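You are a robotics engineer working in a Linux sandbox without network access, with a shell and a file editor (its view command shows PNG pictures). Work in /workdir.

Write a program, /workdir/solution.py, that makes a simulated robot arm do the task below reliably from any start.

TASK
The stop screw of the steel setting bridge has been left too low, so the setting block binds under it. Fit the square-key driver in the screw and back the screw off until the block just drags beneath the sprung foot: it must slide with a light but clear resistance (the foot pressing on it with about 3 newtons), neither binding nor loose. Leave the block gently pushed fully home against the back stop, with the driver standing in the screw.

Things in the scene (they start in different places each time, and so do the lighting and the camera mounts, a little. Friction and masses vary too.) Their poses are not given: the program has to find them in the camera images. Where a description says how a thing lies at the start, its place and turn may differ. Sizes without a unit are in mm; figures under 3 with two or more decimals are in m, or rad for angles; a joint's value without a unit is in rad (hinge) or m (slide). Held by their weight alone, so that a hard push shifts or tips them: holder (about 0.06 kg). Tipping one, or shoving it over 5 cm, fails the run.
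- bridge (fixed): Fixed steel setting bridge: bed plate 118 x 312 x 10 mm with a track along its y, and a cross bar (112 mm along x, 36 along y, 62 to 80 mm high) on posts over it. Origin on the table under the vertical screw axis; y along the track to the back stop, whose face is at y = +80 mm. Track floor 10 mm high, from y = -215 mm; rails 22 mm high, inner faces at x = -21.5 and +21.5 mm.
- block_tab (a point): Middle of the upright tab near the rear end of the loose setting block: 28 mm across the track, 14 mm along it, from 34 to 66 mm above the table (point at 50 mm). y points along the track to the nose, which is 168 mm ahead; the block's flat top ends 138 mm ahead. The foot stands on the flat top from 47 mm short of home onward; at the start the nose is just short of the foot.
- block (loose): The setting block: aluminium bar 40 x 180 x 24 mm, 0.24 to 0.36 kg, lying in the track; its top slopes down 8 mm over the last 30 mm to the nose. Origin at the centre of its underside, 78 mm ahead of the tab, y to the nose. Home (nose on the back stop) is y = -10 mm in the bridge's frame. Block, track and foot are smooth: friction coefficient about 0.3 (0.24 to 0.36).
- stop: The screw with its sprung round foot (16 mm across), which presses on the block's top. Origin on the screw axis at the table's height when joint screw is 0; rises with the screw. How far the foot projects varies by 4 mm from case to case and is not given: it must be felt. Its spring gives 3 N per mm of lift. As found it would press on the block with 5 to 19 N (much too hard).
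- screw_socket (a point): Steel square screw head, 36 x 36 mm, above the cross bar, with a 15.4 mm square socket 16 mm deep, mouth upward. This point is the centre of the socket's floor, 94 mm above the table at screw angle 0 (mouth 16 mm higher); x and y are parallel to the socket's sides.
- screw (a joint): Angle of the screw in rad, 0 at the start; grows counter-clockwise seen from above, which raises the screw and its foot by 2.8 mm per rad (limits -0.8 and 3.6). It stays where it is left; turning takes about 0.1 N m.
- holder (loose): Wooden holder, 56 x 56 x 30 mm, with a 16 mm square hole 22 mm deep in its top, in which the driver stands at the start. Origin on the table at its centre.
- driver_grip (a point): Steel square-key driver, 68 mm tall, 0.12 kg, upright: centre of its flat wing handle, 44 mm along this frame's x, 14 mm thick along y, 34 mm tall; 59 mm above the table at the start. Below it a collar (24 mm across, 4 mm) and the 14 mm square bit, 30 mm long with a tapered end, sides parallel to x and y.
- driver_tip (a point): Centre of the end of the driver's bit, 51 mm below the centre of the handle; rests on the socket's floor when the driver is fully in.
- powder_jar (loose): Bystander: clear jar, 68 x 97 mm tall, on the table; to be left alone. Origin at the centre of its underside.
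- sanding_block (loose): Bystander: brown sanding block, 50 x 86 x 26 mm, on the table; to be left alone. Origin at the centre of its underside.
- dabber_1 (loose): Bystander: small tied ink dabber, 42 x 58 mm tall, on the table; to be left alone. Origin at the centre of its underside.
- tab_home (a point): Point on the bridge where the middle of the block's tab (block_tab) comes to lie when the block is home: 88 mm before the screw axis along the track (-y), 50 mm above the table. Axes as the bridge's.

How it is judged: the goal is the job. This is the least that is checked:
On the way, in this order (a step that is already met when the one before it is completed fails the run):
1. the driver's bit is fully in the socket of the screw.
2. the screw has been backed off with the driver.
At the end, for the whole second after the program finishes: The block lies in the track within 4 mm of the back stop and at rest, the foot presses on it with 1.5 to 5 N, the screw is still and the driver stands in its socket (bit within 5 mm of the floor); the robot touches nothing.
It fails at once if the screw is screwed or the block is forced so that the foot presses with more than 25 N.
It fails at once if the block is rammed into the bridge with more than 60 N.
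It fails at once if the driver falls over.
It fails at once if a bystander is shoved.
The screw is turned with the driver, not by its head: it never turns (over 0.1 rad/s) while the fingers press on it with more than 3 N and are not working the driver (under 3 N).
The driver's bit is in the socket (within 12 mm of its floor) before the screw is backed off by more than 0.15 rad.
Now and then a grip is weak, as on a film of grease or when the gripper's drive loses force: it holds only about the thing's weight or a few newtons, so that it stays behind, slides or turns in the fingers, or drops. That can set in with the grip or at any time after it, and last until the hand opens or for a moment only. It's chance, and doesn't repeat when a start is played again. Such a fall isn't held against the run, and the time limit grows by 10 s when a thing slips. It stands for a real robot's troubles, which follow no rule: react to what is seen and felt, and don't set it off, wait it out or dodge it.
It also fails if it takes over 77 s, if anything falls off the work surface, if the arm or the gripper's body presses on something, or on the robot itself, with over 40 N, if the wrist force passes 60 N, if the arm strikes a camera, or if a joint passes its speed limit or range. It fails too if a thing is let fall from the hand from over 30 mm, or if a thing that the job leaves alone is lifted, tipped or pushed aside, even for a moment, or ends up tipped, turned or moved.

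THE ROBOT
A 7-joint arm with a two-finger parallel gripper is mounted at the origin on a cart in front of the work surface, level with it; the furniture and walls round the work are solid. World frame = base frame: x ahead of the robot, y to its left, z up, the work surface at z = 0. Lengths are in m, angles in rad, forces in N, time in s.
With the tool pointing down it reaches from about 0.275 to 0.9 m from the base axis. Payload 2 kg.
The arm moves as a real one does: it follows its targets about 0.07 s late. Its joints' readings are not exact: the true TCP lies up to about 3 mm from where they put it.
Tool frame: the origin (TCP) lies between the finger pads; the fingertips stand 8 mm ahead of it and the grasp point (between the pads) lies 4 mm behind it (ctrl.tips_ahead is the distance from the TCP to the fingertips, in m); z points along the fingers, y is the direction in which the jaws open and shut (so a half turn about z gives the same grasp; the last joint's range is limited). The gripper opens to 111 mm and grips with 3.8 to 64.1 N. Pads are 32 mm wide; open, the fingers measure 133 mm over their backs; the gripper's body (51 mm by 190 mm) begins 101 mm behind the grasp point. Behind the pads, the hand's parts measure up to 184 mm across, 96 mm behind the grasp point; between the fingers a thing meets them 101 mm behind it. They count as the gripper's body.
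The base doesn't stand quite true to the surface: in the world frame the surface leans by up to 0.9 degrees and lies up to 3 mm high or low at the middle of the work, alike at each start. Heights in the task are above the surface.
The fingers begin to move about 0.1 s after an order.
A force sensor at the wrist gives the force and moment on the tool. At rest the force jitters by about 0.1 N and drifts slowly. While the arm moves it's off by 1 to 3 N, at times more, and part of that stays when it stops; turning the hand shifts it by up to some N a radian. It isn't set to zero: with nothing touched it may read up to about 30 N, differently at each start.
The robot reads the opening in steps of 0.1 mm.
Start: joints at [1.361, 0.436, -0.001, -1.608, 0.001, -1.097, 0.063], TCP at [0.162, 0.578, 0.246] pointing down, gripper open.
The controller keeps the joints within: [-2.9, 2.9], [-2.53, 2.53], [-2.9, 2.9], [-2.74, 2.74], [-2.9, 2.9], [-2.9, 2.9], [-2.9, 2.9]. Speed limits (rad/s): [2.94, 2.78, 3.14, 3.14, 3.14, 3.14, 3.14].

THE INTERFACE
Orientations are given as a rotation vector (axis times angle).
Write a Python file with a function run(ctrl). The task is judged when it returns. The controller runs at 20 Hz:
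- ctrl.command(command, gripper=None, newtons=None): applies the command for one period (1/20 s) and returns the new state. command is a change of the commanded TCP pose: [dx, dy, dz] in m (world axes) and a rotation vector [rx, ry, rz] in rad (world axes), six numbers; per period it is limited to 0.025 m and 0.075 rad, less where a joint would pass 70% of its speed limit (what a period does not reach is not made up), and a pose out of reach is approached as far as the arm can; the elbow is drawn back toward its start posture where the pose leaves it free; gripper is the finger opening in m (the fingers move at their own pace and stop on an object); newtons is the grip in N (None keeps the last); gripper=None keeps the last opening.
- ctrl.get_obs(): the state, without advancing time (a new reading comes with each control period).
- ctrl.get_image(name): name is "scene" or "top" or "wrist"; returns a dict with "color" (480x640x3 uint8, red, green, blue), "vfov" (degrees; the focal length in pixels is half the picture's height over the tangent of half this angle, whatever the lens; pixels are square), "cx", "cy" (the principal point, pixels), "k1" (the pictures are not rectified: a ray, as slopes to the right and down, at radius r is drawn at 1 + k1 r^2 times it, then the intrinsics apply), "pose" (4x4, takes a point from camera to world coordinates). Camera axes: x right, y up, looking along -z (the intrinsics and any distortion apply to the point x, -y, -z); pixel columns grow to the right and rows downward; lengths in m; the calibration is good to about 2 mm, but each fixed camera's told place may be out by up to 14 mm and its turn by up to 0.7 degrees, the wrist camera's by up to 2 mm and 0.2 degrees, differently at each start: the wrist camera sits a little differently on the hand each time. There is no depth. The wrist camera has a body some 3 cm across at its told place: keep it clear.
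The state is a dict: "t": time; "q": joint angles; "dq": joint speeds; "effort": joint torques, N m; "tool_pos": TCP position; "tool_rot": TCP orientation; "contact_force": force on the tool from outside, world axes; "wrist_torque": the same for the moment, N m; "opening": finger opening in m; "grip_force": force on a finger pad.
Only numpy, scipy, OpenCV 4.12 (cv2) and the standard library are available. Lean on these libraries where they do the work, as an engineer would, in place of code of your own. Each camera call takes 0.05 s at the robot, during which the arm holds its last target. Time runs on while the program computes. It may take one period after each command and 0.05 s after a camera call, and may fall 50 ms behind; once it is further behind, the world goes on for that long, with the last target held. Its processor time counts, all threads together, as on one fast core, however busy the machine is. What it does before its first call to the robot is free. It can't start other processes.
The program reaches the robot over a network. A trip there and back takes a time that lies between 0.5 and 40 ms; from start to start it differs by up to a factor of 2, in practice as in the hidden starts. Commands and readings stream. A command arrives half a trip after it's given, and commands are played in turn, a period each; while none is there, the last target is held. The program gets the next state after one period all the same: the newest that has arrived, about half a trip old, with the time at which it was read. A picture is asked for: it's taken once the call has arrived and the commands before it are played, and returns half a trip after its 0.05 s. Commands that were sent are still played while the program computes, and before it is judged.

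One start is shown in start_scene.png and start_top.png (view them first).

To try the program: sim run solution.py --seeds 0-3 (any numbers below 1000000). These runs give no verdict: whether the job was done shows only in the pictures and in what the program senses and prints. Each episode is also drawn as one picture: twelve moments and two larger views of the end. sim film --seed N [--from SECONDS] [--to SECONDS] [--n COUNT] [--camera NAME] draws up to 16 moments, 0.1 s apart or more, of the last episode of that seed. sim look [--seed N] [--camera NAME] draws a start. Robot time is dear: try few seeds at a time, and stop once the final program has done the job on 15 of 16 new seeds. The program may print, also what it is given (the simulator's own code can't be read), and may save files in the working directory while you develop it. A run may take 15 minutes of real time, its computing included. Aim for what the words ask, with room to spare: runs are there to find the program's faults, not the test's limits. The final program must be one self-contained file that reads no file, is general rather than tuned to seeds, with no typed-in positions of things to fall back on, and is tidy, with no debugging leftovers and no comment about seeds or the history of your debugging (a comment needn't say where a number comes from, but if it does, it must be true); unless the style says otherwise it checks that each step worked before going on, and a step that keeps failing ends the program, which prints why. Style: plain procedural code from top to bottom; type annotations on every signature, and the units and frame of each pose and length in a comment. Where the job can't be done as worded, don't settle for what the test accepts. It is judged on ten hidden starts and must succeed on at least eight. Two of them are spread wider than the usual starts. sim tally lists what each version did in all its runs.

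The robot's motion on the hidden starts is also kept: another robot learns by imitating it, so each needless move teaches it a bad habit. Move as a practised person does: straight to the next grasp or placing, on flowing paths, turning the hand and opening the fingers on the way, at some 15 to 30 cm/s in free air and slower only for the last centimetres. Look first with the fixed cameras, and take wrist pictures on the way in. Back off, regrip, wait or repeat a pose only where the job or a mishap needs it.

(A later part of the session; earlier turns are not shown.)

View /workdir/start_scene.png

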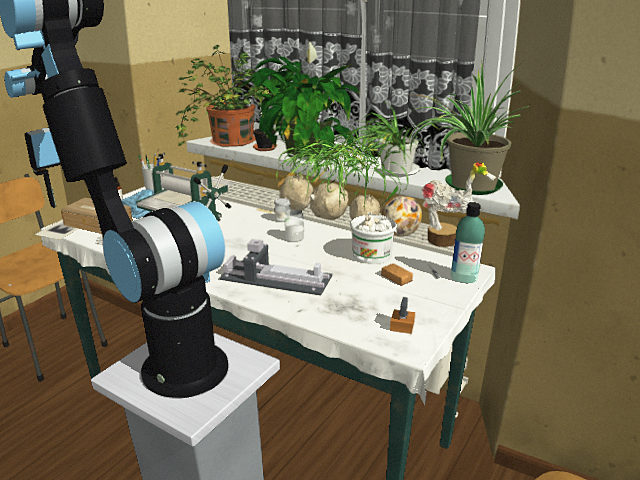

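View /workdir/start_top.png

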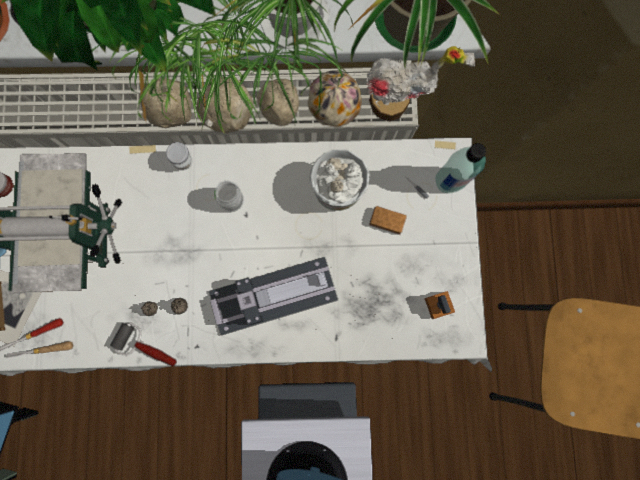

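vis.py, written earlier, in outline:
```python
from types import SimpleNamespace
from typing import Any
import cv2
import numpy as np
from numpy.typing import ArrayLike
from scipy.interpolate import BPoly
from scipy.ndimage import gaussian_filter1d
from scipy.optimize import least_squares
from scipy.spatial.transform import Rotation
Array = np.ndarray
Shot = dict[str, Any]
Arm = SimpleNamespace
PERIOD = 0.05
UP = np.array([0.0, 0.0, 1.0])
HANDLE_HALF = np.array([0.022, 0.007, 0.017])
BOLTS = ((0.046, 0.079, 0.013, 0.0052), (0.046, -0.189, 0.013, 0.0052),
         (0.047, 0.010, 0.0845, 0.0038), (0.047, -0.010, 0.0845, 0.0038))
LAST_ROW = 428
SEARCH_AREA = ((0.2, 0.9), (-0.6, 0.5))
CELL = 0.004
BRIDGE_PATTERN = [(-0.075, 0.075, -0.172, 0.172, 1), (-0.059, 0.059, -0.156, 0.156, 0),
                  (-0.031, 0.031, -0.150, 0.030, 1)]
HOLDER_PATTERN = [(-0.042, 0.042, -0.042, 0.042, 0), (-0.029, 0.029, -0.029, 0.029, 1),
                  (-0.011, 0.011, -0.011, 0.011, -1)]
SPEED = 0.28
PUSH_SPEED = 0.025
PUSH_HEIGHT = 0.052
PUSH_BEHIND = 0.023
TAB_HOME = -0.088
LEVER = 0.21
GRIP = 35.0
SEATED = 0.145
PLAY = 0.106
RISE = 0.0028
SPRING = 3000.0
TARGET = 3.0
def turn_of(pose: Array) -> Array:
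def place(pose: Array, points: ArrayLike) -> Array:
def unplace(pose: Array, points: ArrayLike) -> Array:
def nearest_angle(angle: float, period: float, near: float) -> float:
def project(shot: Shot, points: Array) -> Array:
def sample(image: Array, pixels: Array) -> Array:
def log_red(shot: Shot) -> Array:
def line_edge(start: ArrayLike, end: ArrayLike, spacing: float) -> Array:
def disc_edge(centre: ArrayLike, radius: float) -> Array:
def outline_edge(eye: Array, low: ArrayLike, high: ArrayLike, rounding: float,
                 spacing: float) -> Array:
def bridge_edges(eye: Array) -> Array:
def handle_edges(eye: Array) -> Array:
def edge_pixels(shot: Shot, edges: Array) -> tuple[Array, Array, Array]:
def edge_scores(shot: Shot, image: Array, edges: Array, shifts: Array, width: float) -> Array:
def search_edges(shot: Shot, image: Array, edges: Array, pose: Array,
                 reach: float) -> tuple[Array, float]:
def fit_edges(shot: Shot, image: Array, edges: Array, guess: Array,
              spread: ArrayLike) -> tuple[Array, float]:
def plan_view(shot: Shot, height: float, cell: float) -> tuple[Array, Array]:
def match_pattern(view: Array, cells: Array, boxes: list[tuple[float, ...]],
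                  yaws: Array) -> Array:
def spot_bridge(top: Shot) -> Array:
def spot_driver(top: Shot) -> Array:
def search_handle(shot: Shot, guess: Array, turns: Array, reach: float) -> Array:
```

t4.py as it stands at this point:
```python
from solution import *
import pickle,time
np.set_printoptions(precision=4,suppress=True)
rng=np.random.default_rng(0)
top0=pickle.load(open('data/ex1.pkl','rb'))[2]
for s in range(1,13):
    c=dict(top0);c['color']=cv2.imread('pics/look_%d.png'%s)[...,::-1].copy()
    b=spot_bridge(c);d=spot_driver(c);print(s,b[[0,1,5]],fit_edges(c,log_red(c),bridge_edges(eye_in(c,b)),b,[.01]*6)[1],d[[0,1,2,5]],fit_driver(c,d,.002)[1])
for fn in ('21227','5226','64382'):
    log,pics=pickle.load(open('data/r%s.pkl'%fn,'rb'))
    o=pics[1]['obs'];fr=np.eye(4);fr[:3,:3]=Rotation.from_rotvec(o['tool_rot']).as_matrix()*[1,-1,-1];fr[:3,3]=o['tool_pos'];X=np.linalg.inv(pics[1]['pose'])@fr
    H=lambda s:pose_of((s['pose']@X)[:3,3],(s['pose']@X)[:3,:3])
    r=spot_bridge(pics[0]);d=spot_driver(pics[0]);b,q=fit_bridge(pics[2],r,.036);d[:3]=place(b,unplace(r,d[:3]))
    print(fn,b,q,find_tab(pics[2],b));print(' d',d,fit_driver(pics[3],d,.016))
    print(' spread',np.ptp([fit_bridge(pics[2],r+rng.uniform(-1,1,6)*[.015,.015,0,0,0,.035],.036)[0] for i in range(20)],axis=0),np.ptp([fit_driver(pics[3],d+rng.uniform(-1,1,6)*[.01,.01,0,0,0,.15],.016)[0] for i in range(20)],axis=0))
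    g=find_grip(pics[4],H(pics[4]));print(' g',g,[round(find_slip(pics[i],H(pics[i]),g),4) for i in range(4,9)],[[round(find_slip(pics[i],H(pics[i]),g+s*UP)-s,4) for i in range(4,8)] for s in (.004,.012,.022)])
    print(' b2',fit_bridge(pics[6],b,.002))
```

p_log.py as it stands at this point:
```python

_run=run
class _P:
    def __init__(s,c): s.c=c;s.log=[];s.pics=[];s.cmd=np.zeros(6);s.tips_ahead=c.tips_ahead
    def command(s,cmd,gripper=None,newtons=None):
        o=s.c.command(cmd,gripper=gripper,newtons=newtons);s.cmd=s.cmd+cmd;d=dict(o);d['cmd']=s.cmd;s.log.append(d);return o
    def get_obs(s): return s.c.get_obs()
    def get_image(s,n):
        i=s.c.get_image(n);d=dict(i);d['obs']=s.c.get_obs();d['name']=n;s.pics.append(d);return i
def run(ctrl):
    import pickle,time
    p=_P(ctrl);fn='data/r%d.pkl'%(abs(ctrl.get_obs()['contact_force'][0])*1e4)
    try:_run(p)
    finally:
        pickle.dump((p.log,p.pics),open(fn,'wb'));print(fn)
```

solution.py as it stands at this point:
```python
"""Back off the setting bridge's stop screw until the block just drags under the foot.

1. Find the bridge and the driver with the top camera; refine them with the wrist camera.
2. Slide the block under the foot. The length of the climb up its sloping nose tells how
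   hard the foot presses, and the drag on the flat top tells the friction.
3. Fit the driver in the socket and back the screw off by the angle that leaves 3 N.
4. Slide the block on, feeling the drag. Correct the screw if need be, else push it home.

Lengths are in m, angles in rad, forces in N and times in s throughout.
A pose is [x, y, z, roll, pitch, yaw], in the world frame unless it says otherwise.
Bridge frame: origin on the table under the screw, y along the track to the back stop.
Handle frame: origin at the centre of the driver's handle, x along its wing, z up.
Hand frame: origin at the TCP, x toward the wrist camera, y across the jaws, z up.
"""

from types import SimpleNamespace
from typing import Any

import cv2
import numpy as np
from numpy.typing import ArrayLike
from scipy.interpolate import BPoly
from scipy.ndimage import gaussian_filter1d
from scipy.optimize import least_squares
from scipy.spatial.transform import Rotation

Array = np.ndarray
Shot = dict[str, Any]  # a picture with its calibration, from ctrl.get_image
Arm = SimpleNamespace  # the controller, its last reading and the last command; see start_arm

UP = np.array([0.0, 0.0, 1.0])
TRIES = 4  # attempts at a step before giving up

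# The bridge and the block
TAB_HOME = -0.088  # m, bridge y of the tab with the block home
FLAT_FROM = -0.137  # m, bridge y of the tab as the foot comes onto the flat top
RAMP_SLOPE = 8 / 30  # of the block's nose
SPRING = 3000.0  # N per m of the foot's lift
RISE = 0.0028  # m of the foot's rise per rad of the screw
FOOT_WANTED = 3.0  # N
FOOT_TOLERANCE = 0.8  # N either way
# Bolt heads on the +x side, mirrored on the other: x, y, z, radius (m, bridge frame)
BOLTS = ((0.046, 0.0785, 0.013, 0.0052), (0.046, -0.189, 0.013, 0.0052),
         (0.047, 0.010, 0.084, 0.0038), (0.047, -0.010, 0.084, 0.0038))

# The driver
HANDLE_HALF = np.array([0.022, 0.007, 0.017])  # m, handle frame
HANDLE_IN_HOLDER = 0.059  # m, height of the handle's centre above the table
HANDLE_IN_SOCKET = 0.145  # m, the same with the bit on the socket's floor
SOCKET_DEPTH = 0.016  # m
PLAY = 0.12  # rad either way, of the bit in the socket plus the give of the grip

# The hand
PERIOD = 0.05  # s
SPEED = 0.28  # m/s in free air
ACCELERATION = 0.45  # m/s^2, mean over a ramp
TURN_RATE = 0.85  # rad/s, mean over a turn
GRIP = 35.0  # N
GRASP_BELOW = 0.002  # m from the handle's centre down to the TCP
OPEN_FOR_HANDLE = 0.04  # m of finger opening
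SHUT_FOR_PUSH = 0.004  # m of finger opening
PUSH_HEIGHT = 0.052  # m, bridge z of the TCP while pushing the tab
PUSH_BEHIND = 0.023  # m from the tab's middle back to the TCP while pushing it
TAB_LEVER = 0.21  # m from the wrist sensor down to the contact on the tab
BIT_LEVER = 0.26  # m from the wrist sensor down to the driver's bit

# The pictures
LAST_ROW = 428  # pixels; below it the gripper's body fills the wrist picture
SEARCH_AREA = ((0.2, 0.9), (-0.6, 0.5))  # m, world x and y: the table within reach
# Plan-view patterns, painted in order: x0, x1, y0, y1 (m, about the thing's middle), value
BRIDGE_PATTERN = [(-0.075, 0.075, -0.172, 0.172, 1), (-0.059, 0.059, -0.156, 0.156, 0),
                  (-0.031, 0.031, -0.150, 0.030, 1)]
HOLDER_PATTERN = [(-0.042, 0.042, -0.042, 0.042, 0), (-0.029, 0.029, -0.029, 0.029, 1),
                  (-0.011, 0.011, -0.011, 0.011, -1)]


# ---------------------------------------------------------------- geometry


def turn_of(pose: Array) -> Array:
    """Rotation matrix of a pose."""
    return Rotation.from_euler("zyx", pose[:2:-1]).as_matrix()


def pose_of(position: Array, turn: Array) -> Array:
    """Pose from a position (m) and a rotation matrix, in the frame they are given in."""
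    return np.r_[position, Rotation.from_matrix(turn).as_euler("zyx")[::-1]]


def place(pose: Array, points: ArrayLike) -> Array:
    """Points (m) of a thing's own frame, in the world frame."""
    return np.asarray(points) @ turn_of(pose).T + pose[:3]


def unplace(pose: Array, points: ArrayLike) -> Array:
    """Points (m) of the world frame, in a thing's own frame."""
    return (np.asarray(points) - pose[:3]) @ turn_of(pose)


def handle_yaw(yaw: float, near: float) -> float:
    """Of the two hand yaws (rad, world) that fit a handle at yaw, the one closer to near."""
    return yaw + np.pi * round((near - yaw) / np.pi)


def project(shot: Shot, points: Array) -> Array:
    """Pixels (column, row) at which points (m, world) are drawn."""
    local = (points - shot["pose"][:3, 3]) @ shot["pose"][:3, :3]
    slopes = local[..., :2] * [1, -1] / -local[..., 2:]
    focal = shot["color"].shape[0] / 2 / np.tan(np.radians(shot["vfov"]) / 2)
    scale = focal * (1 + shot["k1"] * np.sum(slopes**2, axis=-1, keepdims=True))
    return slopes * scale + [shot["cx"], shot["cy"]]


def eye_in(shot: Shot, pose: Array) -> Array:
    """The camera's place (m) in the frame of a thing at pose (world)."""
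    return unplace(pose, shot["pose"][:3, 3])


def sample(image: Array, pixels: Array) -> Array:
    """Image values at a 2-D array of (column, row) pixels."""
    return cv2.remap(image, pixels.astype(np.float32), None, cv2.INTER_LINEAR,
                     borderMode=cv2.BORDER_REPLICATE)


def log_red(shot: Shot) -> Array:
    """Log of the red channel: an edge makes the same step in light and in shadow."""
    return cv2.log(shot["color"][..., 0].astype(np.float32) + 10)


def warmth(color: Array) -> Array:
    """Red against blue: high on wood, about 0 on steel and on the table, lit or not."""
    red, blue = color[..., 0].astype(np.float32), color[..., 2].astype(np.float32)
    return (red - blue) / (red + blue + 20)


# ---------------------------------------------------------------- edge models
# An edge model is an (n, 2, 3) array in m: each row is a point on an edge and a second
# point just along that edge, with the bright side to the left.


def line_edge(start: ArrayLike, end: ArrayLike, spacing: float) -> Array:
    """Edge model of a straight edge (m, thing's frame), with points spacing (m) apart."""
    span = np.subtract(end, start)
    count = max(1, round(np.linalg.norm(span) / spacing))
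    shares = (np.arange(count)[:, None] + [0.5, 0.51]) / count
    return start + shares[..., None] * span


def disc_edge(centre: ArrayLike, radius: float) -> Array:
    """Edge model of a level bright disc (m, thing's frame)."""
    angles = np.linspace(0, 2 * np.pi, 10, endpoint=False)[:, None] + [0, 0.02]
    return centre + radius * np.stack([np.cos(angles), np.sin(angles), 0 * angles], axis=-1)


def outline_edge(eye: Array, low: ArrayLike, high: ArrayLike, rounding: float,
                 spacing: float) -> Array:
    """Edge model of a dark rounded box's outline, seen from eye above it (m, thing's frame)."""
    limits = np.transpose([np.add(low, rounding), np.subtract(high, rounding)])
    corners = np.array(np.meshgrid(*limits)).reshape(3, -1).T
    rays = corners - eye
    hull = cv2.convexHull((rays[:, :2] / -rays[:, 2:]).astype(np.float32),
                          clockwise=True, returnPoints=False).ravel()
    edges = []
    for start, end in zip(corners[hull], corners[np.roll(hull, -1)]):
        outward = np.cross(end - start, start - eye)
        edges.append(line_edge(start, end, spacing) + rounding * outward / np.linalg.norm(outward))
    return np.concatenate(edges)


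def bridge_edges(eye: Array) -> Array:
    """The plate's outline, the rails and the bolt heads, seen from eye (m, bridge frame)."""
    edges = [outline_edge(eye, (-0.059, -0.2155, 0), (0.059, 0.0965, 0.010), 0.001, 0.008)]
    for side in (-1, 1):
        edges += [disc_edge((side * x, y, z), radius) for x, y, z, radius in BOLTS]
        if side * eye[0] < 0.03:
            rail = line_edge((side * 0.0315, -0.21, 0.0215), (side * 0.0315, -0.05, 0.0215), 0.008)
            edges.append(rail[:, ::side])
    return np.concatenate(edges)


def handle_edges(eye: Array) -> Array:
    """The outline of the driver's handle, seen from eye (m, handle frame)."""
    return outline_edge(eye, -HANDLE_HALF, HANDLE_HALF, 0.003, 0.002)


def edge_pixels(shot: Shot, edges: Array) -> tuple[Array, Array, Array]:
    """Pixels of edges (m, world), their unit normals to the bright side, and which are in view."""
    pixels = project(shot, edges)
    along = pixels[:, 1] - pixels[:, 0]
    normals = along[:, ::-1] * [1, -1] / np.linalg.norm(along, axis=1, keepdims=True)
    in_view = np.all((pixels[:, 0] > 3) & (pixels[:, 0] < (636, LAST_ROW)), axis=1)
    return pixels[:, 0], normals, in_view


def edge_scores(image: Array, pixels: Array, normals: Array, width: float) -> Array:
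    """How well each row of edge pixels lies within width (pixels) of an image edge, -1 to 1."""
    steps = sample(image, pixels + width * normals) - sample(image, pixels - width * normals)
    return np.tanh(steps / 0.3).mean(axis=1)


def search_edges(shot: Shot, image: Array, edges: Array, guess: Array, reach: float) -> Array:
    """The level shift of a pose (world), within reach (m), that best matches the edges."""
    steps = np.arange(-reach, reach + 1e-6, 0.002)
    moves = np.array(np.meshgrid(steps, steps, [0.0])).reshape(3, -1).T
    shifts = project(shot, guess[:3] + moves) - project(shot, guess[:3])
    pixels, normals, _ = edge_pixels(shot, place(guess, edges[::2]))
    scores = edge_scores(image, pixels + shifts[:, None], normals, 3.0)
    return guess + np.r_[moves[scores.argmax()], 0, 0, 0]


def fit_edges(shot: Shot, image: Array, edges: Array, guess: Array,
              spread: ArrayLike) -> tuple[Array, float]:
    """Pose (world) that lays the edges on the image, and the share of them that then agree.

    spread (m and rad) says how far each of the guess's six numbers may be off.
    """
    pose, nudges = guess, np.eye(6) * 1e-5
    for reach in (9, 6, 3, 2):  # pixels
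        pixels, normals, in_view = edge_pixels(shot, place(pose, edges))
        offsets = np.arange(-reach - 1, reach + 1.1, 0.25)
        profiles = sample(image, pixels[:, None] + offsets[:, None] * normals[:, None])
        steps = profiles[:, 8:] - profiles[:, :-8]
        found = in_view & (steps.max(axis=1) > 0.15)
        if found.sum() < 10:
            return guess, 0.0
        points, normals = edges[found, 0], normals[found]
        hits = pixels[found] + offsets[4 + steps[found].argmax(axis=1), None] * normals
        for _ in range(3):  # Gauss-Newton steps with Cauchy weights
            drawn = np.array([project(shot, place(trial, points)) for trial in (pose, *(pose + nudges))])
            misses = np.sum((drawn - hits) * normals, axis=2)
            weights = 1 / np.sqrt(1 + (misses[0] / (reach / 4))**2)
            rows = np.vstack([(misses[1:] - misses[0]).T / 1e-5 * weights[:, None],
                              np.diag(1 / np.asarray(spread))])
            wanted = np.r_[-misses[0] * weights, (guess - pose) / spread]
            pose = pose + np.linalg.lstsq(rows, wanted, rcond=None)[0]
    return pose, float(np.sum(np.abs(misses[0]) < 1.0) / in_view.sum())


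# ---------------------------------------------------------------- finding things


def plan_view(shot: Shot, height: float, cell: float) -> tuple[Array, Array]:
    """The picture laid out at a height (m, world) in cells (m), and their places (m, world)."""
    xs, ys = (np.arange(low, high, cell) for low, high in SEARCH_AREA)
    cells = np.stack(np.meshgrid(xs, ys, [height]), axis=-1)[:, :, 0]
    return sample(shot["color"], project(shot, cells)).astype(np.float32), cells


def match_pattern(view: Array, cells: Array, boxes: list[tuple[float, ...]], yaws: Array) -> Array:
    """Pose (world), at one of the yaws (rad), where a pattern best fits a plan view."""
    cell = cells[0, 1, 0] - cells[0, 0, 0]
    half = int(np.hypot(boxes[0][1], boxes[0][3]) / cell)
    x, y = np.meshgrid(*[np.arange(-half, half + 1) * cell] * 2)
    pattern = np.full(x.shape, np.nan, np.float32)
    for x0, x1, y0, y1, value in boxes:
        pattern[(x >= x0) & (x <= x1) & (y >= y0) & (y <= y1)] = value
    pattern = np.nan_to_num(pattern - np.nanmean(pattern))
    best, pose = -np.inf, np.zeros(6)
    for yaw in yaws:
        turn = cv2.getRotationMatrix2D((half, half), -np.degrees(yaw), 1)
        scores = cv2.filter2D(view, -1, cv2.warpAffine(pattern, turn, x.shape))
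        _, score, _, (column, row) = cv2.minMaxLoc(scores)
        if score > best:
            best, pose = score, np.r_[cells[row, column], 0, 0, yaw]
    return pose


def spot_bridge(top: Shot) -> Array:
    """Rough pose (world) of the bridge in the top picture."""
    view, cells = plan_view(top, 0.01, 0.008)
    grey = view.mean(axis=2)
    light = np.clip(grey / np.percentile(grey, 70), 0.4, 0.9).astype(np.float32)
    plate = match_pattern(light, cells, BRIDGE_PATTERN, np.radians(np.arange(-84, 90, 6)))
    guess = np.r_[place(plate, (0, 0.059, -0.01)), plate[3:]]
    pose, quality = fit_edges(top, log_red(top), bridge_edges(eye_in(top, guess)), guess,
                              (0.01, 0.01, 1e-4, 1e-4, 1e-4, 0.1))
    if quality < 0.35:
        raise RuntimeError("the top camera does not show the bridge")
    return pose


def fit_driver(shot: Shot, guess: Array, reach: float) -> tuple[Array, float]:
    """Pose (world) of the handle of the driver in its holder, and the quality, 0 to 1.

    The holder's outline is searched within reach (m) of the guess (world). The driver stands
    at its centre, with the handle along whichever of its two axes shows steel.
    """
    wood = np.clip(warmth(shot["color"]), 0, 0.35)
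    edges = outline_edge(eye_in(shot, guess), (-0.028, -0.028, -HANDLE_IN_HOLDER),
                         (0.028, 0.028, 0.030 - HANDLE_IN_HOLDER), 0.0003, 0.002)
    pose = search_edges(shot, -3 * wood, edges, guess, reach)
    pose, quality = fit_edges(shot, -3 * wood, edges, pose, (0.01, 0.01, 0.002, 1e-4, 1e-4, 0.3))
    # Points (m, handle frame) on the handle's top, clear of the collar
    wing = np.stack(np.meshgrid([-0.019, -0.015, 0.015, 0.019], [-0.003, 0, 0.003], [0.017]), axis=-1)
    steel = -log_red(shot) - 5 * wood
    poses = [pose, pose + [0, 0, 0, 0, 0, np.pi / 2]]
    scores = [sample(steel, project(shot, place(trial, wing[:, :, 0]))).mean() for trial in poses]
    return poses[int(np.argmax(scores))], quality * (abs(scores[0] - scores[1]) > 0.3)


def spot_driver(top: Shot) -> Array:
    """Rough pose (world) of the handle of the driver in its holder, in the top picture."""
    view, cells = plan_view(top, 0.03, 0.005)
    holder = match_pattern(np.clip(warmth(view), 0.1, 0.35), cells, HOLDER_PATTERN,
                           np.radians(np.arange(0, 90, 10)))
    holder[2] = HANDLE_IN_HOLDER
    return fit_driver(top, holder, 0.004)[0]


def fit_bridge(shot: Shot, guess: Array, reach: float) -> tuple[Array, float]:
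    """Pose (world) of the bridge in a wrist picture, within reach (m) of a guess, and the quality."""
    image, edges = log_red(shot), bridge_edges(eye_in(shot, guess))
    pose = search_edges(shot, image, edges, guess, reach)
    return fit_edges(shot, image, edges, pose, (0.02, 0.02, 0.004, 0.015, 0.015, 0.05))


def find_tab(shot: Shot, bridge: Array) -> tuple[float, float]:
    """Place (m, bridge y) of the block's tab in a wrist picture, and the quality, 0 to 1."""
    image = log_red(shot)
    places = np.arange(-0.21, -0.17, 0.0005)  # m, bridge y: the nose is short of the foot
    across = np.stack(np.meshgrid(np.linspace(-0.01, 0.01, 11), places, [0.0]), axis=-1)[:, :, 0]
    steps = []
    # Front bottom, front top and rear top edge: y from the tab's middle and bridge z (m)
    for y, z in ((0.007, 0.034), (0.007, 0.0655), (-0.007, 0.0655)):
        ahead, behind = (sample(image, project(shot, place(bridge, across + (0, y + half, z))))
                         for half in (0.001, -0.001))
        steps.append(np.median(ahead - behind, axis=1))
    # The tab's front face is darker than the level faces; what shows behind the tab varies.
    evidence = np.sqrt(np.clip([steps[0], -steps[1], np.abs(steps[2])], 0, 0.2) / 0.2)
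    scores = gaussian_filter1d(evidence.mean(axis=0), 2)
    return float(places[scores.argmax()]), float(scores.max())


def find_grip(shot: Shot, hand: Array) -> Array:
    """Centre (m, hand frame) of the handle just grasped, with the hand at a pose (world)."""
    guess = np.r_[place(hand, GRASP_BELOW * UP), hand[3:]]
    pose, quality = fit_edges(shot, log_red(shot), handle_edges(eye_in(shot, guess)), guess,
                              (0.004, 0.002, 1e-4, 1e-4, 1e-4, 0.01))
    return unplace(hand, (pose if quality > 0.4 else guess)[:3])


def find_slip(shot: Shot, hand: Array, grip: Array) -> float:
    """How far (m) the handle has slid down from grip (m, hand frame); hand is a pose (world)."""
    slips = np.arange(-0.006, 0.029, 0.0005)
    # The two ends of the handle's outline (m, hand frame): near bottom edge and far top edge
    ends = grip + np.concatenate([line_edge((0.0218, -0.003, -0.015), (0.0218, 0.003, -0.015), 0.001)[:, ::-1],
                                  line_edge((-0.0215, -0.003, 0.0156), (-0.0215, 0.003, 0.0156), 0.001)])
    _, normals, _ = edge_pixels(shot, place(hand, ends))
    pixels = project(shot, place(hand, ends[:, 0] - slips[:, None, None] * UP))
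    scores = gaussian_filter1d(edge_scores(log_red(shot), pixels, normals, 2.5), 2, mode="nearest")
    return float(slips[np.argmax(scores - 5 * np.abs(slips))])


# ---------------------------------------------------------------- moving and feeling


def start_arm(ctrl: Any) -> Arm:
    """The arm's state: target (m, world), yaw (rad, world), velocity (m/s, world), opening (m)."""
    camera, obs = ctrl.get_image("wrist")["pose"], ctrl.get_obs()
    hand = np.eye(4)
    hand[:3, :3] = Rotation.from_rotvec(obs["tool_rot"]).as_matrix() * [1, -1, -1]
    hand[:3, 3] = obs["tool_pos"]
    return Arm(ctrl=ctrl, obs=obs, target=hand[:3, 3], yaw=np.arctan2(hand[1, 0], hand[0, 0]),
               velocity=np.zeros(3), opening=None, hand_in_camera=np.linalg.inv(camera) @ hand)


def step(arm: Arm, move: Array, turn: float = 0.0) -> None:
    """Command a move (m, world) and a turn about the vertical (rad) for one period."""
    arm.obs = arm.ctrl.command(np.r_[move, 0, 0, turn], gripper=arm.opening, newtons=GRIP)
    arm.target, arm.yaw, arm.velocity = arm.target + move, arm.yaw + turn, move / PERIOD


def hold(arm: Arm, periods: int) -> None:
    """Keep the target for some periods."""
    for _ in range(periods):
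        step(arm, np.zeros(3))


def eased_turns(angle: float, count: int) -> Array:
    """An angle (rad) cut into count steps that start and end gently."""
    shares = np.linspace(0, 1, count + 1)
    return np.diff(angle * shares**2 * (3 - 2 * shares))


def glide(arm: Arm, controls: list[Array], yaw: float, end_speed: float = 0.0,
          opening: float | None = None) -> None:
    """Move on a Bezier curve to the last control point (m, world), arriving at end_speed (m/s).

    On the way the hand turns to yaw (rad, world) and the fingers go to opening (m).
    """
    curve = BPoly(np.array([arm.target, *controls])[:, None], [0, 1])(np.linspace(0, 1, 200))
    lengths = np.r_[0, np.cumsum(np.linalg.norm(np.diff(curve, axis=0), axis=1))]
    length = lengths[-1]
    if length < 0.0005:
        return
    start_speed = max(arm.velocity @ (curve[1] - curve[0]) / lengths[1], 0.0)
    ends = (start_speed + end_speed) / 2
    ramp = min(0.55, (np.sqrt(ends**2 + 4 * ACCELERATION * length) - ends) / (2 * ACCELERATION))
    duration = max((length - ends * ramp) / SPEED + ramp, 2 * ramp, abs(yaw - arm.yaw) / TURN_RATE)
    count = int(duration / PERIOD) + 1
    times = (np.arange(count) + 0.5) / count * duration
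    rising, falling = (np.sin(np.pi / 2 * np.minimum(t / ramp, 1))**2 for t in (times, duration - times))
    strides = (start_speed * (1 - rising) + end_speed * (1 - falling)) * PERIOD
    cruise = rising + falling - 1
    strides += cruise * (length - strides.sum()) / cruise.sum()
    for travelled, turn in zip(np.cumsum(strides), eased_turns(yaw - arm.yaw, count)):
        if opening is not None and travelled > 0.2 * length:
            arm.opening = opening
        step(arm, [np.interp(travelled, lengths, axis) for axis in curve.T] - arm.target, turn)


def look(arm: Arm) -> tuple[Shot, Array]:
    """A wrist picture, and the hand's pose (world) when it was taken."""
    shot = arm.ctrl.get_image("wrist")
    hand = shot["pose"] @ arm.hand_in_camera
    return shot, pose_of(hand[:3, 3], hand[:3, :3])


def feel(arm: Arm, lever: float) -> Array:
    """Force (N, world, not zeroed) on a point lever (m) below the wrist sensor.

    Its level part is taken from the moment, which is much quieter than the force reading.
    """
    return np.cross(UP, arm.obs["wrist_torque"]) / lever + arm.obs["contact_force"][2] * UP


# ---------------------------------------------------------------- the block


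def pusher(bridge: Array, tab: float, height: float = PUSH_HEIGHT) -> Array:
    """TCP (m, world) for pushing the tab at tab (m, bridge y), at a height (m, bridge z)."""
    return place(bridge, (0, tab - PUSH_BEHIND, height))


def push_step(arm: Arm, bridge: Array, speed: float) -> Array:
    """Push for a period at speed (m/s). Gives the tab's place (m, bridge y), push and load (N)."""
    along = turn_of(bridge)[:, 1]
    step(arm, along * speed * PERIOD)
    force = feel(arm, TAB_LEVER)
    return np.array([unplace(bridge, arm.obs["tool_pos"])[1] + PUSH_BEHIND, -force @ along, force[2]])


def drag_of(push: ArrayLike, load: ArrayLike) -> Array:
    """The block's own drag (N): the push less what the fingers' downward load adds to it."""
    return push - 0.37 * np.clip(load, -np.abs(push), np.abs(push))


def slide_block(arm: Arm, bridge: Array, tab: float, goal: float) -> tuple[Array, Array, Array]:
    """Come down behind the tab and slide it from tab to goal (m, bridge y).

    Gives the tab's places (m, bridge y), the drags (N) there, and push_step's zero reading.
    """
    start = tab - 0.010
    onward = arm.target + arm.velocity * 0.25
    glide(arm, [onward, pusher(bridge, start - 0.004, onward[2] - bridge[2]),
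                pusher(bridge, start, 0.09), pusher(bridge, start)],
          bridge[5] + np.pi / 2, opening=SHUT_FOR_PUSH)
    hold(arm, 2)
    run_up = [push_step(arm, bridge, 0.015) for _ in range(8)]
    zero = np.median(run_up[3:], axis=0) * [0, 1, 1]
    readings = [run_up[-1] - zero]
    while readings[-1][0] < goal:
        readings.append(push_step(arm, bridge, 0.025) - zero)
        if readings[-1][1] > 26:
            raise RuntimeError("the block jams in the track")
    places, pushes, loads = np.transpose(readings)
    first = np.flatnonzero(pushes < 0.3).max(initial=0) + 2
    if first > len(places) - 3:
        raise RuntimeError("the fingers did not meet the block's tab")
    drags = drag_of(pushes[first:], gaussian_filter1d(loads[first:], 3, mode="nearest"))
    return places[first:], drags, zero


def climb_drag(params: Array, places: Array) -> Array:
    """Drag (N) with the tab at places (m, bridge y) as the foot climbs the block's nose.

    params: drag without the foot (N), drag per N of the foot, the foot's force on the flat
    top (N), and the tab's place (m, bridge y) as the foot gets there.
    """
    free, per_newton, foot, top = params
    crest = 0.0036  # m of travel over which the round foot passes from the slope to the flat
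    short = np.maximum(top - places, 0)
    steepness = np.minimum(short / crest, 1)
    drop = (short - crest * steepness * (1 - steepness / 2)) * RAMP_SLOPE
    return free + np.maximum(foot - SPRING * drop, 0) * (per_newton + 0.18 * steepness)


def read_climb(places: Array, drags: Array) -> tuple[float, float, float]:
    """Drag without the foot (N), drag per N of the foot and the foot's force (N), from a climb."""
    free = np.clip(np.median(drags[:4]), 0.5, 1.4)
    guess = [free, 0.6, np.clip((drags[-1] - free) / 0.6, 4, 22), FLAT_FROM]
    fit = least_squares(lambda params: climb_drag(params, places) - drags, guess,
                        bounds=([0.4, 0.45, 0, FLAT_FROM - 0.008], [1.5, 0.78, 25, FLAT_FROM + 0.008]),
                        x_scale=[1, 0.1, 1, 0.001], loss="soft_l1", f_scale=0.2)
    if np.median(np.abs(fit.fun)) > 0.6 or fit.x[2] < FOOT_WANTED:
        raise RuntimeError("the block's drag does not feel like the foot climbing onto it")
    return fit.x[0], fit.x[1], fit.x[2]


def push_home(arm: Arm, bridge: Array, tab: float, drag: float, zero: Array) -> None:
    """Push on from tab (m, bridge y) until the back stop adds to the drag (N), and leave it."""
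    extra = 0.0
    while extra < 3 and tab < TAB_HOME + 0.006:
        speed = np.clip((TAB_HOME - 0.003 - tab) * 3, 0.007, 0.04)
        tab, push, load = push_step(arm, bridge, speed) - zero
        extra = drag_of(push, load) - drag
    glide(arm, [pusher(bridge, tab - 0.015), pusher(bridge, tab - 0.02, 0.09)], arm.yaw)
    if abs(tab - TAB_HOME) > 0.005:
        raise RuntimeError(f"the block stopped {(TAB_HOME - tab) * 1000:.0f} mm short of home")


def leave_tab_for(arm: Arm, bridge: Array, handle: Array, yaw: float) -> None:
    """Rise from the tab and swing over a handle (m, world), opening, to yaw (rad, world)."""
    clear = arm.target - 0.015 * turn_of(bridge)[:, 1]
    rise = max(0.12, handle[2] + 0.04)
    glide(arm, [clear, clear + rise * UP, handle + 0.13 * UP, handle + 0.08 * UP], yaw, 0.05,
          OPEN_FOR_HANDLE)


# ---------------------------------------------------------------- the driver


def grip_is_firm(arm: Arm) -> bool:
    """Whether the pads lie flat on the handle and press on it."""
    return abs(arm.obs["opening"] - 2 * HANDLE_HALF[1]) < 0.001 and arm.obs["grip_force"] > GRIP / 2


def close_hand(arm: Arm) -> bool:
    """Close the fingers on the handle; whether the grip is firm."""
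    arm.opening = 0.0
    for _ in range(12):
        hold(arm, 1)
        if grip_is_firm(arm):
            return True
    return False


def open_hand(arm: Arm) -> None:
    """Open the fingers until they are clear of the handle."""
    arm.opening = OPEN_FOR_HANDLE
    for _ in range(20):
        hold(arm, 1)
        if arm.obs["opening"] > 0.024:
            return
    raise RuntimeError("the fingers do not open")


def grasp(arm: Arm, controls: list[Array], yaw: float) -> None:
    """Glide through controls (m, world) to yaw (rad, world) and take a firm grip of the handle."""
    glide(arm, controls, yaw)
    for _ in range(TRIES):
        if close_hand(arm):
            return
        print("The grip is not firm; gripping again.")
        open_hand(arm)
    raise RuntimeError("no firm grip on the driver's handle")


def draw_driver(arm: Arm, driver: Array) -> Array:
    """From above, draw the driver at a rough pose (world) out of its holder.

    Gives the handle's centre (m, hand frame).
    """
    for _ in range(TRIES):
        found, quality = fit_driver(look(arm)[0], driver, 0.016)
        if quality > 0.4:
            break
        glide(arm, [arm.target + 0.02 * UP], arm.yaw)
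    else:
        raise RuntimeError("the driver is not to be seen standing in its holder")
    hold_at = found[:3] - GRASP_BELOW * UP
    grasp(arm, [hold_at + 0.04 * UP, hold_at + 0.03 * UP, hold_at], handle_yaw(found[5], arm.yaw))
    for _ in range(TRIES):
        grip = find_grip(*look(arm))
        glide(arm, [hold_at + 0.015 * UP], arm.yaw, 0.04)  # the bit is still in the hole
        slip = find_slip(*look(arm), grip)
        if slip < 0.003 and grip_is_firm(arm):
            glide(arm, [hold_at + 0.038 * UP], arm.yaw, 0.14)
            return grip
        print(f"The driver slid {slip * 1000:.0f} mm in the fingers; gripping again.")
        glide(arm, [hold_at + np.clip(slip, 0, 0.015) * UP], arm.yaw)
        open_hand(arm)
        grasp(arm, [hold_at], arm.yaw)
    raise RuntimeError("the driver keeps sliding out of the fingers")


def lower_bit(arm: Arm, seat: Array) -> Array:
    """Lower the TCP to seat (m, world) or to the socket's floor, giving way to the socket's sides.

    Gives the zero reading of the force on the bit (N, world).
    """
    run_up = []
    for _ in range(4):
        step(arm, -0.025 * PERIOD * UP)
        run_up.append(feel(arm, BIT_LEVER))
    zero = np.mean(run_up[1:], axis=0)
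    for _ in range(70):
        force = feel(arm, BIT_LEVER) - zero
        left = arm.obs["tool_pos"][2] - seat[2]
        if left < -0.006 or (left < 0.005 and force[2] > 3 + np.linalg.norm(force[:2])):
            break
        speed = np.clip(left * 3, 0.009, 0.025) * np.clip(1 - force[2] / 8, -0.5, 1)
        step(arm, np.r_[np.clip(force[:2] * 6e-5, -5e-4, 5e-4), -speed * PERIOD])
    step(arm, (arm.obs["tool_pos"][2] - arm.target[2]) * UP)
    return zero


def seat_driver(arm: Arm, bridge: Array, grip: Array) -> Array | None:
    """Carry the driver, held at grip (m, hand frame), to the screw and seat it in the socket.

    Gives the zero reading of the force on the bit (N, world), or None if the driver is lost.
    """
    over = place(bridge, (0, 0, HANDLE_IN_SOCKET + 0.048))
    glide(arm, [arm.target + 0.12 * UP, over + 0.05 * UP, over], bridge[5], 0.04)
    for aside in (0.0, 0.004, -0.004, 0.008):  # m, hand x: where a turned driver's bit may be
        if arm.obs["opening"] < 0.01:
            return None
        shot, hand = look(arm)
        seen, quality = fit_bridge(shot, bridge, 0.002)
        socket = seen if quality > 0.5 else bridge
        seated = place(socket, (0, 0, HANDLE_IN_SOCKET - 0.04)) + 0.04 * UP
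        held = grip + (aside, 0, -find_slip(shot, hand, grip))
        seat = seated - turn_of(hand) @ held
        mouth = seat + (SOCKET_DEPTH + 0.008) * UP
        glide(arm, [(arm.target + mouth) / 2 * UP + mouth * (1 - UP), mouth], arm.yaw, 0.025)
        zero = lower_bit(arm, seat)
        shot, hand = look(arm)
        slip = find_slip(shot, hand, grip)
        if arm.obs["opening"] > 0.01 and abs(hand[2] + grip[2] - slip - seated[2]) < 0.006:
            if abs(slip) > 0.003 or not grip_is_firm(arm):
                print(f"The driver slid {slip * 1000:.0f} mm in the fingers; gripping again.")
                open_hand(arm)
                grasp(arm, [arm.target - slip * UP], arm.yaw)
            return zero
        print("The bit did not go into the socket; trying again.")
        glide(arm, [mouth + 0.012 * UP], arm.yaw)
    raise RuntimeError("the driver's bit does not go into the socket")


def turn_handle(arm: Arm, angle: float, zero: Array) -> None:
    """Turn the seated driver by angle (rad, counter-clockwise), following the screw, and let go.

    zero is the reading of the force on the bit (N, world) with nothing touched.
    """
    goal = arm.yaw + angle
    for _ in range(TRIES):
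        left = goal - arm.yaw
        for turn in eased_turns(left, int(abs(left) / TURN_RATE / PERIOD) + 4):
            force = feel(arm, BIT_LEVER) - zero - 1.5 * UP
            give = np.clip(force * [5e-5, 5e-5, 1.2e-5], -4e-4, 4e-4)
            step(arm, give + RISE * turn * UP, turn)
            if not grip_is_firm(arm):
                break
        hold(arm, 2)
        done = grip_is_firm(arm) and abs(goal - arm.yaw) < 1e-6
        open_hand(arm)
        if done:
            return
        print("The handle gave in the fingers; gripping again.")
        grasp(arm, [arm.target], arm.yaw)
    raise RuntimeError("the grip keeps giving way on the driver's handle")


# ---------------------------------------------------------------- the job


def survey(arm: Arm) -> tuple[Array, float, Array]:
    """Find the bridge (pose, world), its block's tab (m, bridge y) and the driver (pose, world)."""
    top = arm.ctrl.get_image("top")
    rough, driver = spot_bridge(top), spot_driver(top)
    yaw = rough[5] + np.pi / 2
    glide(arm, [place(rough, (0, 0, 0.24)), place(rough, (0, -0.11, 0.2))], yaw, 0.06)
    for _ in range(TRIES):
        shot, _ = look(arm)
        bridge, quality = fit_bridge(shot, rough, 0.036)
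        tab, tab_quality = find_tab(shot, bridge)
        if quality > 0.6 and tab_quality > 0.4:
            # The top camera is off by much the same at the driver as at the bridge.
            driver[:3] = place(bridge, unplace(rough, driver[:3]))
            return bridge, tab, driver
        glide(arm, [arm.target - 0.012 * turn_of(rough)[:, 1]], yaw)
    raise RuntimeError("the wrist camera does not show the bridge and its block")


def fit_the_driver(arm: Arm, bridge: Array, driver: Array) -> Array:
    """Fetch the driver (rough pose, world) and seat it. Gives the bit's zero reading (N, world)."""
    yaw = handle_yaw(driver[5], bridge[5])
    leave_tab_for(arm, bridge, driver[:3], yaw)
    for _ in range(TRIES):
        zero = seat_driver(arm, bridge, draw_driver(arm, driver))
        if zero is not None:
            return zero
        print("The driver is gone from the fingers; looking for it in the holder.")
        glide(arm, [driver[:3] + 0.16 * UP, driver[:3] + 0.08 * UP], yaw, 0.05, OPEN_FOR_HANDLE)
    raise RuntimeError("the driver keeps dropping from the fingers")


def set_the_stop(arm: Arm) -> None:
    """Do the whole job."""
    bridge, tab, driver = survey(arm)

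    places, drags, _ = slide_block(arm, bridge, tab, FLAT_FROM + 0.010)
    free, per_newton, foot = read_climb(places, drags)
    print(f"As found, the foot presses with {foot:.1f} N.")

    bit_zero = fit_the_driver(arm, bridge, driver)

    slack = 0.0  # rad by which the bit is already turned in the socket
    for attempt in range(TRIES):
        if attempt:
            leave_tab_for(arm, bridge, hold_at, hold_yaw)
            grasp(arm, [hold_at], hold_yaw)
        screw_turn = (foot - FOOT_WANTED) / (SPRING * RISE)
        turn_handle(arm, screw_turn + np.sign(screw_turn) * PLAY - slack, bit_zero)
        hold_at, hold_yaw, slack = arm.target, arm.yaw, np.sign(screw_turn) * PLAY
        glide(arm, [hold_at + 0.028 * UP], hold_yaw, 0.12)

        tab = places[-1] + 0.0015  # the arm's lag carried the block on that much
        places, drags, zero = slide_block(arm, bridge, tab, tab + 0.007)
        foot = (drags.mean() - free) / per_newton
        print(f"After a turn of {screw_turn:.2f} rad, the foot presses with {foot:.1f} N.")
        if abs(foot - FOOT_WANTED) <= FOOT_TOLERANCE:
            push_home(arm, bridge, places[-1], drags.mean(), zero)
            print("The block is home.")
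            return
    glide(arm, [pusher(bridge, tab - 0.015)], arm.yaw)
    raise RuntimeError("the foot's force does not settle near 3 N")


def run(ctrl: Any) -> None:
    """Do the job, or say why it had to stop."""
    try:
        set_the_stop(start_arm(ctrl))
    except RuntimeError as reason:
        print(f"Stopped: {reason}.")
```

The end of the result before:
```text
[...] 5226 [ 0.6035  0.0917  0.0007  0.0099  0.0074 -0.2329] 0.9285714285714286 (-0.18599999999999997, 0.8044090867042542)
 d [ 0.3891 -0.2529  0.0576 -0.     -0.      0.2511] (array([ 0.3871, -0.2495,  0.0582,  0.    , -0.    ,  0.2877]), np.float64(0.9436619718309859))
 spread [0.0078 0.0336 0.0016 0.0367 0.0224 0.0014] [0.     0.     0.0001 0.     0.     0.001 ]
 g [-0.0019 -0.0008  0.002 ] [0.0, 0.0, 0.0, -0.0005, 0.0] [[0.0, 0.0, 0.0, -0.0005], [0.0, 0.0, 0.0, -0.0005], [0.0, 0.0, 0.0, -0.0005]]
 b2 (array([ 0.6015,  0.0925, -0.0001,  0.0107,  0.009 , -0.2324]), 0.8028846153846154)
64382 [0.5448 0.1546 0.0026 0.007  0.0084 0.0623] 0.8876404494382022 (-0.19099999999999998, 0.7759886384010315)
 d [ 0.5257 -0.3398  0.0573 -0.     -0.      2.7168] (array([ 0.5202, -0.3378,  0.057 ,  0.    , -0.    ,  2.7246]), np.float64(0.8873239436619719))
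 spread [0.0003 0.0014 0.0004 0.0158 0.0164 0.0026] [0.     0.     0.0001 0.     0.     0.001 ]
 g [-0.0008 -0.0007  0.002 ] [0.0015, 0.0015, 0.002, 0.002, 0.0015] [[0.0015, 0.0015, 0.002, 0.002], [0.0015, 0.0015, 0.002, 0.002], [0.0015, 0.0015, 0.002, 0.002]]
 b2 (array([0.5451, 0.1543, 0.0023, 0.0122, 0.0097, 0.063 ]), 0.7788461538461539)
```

```bash
cd /workdir; python3 - <<'E'
s=open('solution.py').read()
s=s.replace('''    moves = np.array(np.meshgrid(steps, steps, [0.0])).reshape(3, -1).T
    shifts = project(shot, guess[:3] + moves) - project(shot, guess[:3])
    pixels, normals, _ = edge_pixels(shot, place(guess, edges[::2]))
    scores = edge_scores(image, pixels + shifts[:, None], normals, 3.0)
    return guess + np.r_[moves[scores.argmax()], 0, 0, 0]
''','''    moves = np.array(np.meshgrid(steps, steps)).reshape(2, -1).T
    placed = place(guess, edges[::2])
    pixels, normals, _ = edge_pixels(shot, placed)
    pixels_per_m = (project(shot, placed[:, 0] + 0.01 * np.eye(3)[:2, None]) - pixels) / 0.01
    scores = edge_scores(image, pixels + np.tensordot(moves, pixels_per_m, 1), normals, 3.0)
    return guess + np.r_[moves[scores.argmax()], 0, 0, 0, 0]
''')
s=s.replace('''    image, edges = log_red(shot), bridge_edges(eye_in(shot, guess))
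    pose = search_edges(shot, image, edges, guess, reach)
    return fit_edges(shot, image, edges, pose, (0.02, 0.02, 0.004, 0.015, 0.015, 0.05))
''','''    image, pose = log_red(shot), guess
    for lean in (1e-4, 0.015):  # rad: first level, to get the yaw, then free to lean
        edges = bridge_edges(eye_in(shot, pose))
        pose = search_edges(shot, image, edges, pose, reach)
        pose, quality = fit_edges(shot, image, edges, pose, (0.02, 0.02, 0.004, lean, lean, 0.05))
    return pose, quality
''')
s=s.replace('''    return unplace(hand, (pose if quality > 0.4 else guess)[:3])
''','''    grip = unplace(hand, (pose if quality > 0.4 else guess)[:3])
    return grip - np.clip(find_slip(shot, hand, grip), -0.003, 0.003) * UP
''')
a=s.index('def find_grip');b=s.index('def find_slip');c=s.index('# ---------------------------------------------------------------- moving')
s=s[:a]+s[b:c]+s[a:b]+s[c:]
s=s.replace('''    # Points (m, handle frame) on the handle's top, clear of the collar
    wing = np.stack(np.meshgrid([-0.019, -0.015, 0.015, 0.019], [-0.003, 0, 0.003], [0.017]), axis=-1)
''','''    # Points (m, handle frame) inside the handle's two ends, clear of the collar
    wing = np.stack(np.meshgrid([-0.018, -0.015, 0.015, 0.018], [-0.002, 0, 0.002], [0.0]), axis=-1)
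''')
open('solution.py','w').write(s)
open('vis.py','w').write(s.replace("    return poses[int(","    if reach!=.016 or DBG[0]:print('   sc',np.round(scores,2))\n    return poses[int(")+"\nDBG=[1]\n")
t=open('t4.py').read().replace('from solution','from vis').replace("    print(' spread'","    DBG[0]=0;print(' spread'").replace("    g=find_grip","    DBG[0]=1;g=find_grip").replace(",fit_driver(c,d,.002)[1]","")
t+="t=time.process_time();fit_bridge(pics[2],r,.036);print(time.process_time()-t)"
open('t4.py','w').write(t)
E
OMP_NUM_THREADS=1 python3 t4.py
```

```text
   sc [-4.31 -6.31]
1 [0.597  0.2264 0.2844] 0.9471153846153846 [ 0.6473 -0.2937  0.0582  0.0744]
   sc [-4.41 -6.37]
2 [ 0.6239  0.1036 -0.2218] 0.8894230769230769 [ 0.4172 -0.2373  0.0582  0.2625]
   sc [-6.5  -4.32]
3 [0.5668 0.158  0.06  ] 0.9230769230769231 [ 0.5467 -0.3305  0.058   2.7248]
   sc [-4.48 -6.73]
4 [ 0.553   0.0361 -0.2281] 0.9182692307692307 [ 0.4028 -0.2764  0.0583  0.4682]
   sc [-4.3  -5.89]
5 [ 0.614   0.1178 -0.1175] 0.9134615384615384 [ 0.5469 -0.379   0.0583 -0.0246]
   sc [-5.88 -4.57]
6 [ 0.5564  0.0897 -0.1011] 0.9326923076923077 [ 0.464  -0.308   0.0583  2.989 ]
   sc [-6.61 -4.19]
7 [ 0.4987  0.1314 -0.1498] 0.9375 [ 0.578  -0.2699  0.0581  2.7486]
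   sc [-6.15 -4.4 ]
8 [0.58   0.2467 0.1923] 0.9278846153846154 [ 0.4138 -0.3645  0.0581  2.7506]
   sc [-4.3  -5.93]
9 [0.576  0.1215 0.1496] 0.9278846153846154 [ 0.4669 -0.3862  0.0583 -0.0525]
   sc [-4.58 -6.41]
10 [ 0.4759  0.036  -0.1898] 0.941747572815534 [ 0.487  -0.2461  0.0582  0.1052]
   sc [-6.12 -4.27]
11 [ 0.5992  0.0717 -0.2954] 0.9326923076923077 [ 0.4465 -0.3388  0.0585  2.5804]
   sc [-6.69 -4.36]
12 [ 0.6414  0.1453 -0.2266] 0.9326923076923077 [ 0.4297 -0.3379  0.0579  2.2457]
   sc [-4.26 -6.32]
21227 [0.5647 0.202  0.0022 0.0079 0.009  0.2827] 0.9193548387096774 (-0.19149999999999998, 0.7940047979354858)
   sc [-4.15 -6.26]
 d [ 0.6158 -0.3132  0.0558 -0.     -0.      0.0618] (array([ 0.6101, -0.3151,  0.0565,  0.    , -0.    ,  0.0596]), np.float64(0.8943661971830986))
 spread [0.     0.     0.0001 0.0006 0.0005 0.0002] [0.0003 0.0002 0.0011 0.     0.     0.0022]
 g [-0.0036  0.0011  0.002 ] [0.0, 0.0, 0.0, 0.0, 0.0005] [[0.0, 0.0, 0.0, 0.0], [0.0, 0.0, 0.0, 0.0], [0.0, 0.0, 0.0, 0.0]]
 b2 (array([0.5649, 0.2039, 0.0026, 0.0128, 0.0102, 0.2842]), 0.8028846153846154)
   sc [-4.4  -6.42]
5226 [ 0.6035  0.0917  0.0007  0.0098  0.0072 -0.2327] 0.9285714285714286 (-0.18599999999999997, 0.803814172744751)
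   sc [-4.23 -6.5 ]
 d [ 0.3892 -0.2529  0.0576 -0.     -0.      0.2511] (array([ 0.3871, -0.2495,  0.0582,  0.    ,  0.    ,  0.2879]), np.float64(0.9436619718309859))
 spread [0.     0.     0.0001 0.0004 0.0006 0.0002] [0.     0.     0.0001 0.     0.     0.001 ]
 g [-0.0019 -0.0008  0.002 ] [0.0, 0.0, 0.0, -0.0005, 0.0] [[0.0, 0.0, 0.0, -0.0005], [0.0, 0.0, 0.0, -0.0005], [0.0, 0.0, 0.0, -0.0005]]
 b2 (array([ 0.6015,  0.0925, -0.0001,  0.0106,  0.0088, -0.2325]), 0.8125)
   sc [-6.34 -4.3 ]
64382 [0.5448 0.1546 0.0027 0.0074 0.0087 0.0624] 0.8876404494382022 (-0.19099999999999998, 0.7737084031105042)
   sc [-3.63 -6.35]
 d [ 0.5257 -0.3398  0.0572 -0.     -0.      2.7168] (array([ 0.5202, -0.3378,  0.057 ,  0.    , -0.    ,  2.7251]), np.float64(0.8873239436619719))
 spread [0.     0.     0.0001 0.0005 0.0006 0.0002] [0.     0.     0.0001 0.     0.     0.0011]
 g [-0.0008 -0.0007  0.0005] [0.0, 0.0, 0.0005, 0.0005, 0.0] [[0.0, 0.0, 0.0005, 0.0005], [0.0, 0.0, 0.0005, 0.0005], [0.0, 0.0, 0.0005, 0.0005]]
 b2 (array([0.5451, 0.1543, 0.0023, 0.0122, 0.01  , 0.063 ]), 0.7740384615384616)
0.045237528999999554
```

```bash
cd /workdir; python3 - <<'E'
s=open('p_log.py').read()
s=s.replace("        o=s.c.command(","        if gripper==.04 and getattr(s,'g',1)==0: s.get_image('wrist');s.pics[-1]['name']='turned'\n        s.g=gripper\n        o=s.c.command(")
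open('p_log.py','w').write(s)
E
cat solution.py p_log.py > dev.py; sim run dev.py --seeds 4-11
cat > ana.py <<'E'
from solution import *
import pickle,sys,lib
np.set_printoptions(precision=2,suppress=True)
pn=[]
for fn in sys.argv[1:]:
    log,pics=pickle.load(open(fn,'rb'))
    g=lambda k:np.array([o[k] for o in log])
    top=[p for p in pics if p['name']=='top'][0];r=spot_bridge(top);b,q=fit_bridge(pics[2],r,.036)
    t=g('t');F=g('contact_force')-g('contact_force')[0];P=unplace(b,g('tool_pos'));gf=g('grip_force');op=g('opening')
    k=(op<.006)&(gf>0)&(P[:,2]<.06);seg=np.split(np.flatnonzero(k),np.flatnonzero(np.diff(np.flatnonzero(k))>10)+1)
    th=np.nan
    for s in pics:
        if s['name']=='turned':
            b2,_=fit_bridge(s,b,.002);im=log_red(s);A=np.radians(np.arange(-25,10,.25));o=s['obs'];m=Rotation.from_rotvec(o['tool_rot']).as_matrix();y=np.arctan2(m[1,0],m[0,0]);sc=[]
            for a in A:
                best=-9
                for dx in np.arange(-.0015,.0016,.0003):
                    p=np.r_[place(b2,(0,0,.095+.0028*(y-b2[5]))),0,0,y+a];e=line_edge((.018+dx,-.016,0),(.018+dx,.016,0),.001)
                    px,n,_=edge_pixels(s,place(p,e));st=sample(im,(px+n)[None])-sample(im,(px-n)[None]);best=max(best,np.tanh(st/.3).mean())
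                sc.append(best)
            a=A[np.argmax(gaussian_filter1d(sc,3))];th=y+a-b2[5];print('  lag %.3f theta %.3f sc %.2f'%(-a,th,max(sc)))
    s1,s2=seg[0],seg[-1];ff=2*gf[s1[1:3]].mean();y=P[:,1]+.023
    fz=lambda i,s:F[i,2].mean()-F[s[0]-6:s[0],2].mean()
    i1=s1[y[s1]>-.134][:-3];i2=s2[1:7]
    f1=2*gf[i1].mean()-.33*fz(i1,s1);f2=2*gf[i2].mean()-.33*fz(i2,s2);ff-=.33*fz(s1[1:3],s1)
    print(fn,'tab %.4f %.2f felt %.4f'%(*find_tab(pics[2],b),y[s1[0]]),'free %.2f f1 %.2f f2 %.2f'%(ff,f1,f2),'N0 %.1f N2 %.2f per %.2f'%(8.4*th*(f1-ff)/(f1-f2),8.4*th*(f2-ff)/(f1-f2),(f1-f2)/8.4/th),'home %.4f peak %.1f'%(y[s2].max(),2*gf[s2].max()),'Fzmax %.1f'%F[:,2].max())
    pn.append((fn,t,np.c_[F,np.minimum(gf,15),op*100]))
lib.plot(pn,H=200)
E
```

```text
seed 4: ran (23.9 s, 0.51 s of it while the program computed)
  peaks (forces smoothed over 0.04 s; joint_speed as a share of its limit): {'wrist_N': 12.75, 'joint_speed': 0.36}
  printed:
    As found, the foot presses with 11.2 N.
    After a turn of 0.98 rad, the foot presses with 3.4 N.
    The block is home.
    data/r158959.pkl
seed 5: ran (25.15 s, 0.29 s of it while the program computed)
  peaks (forces smoothed over 0.04 s; joint_speed as a share of its limit): {'wrist_N': 9.18, 'joint_speed': 0.35}
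  printed:
    As found, the foot presses with 9.1 N.
    The driver slid 4 mm in the fingers; gripping again.
    After a turn of 0.72 rad, the foot presses with 3.7 N.
    The block is home.
    data/r32596.pkl
seed 6: ran (23.87 s, 0.35 s of it while the program computed)
  peaks (forces smoothed over 0.04 s; joint_speed as a share of its limit): {'wrist_N': 9.16, 'joint_speed': 0.41}
  printed:
    As found, the foot presses with 8.2 N.
    After a turn of 0.62 rad, the foot presses with 3.3 N.
    The block is home.
    data/r72933.pkl
seed 7: ran (32.48 s, 0.4 s of it while the program computed)
  peaks (forces smoothed over 0.04 s; joint_speed as a share of its limit): {'wrist_N': 13.98, 'joint_speed': 0.35}
  printed:
    As found, the foot presses with 16.7 N.
    The driver slid -4 mm in the fingers; gripping again.
    After a turn of 1.63 rad, the foot presses with 4.0 N.
    After a turn of 0.12 rad, the foot presses with 2.7 N.
    The block is home.
    data/r38146.pkl
seed 8: ran (26.72 s, 0.35 s of it while the program computed)
  peaks (forces smoothed over 0.04 s; joint_speed as a share of its limit): {'wrist_N': 13.64, 'joint_speed': 0.34}
  printed:
    As found, the foot presses with 17.0 N.
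    After a turn of 1.67 rad, the foot presses with 3.6 N.
    The block is home.
    data/r2198.pkl
seed 9: ran (23.9 s, 0.48 s of it while the program computed)
  peaks (forces smoothed over 0.04 s; joint_speed as a share of its limit): {'wrist_N': 9.08, 'joint_speed': 0.44}
  printed:
    As found, the foot presses with 6.8 N.
    After a turn of 0.46 rad, the foot presses with 3.2 N.
    The block is home.
    data/r71784.pkl
seed 10: ran (25.09 s, 0.44 s of it while the program computed)
  peaks (forces smoothed over 0.04 s; joint_speed as a share of its limit): {'wrist_N': 7.98, 'joint_speed': 0.36}
  printed:
    As found, the foot presses with 10.7 N.
    The driver slid -2 mm in the fingers; gripping again.
    After a turn of 0.92 rad, the foot presses with 3.7 N.
    The block is home.
    data/r44944.pkl
seed 11: ran (25.01 s, 0.33 s of it while the program computed)
  peaks (forces smoothed over 0.04 s; joint_speed as a share of its limit): {'wrist_N': 9.8, 'joint_speed': 0.33}
  printed:
    As found, the foot presses with 12.9 N.
    After a turn of 1.18 rad, the foot presses with 3.6 N.
    The block is home.
    data/r106931.pkl
seed 4 drawn, picture: /workdir/pics/film_15_4.png
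seed 5 drawn, picture: /workdir/pics/film_15_5.png
seed 6 drawn, picture: /workdir/pics/film_15_6.png
seed 7 drawn, picture: /workdir/pics/film_15_7.png
seed 8 drawn, picture: /workdir/pics/film_15_8.png
seed 9 drawn, picture: /workdir/pics/film_15_9.png
seed 10 drawn, picture: /workdir/pics/film_15_10.png
seed 11 drawn, picture: /workdir/pics/film_15_11.png
8 run
```

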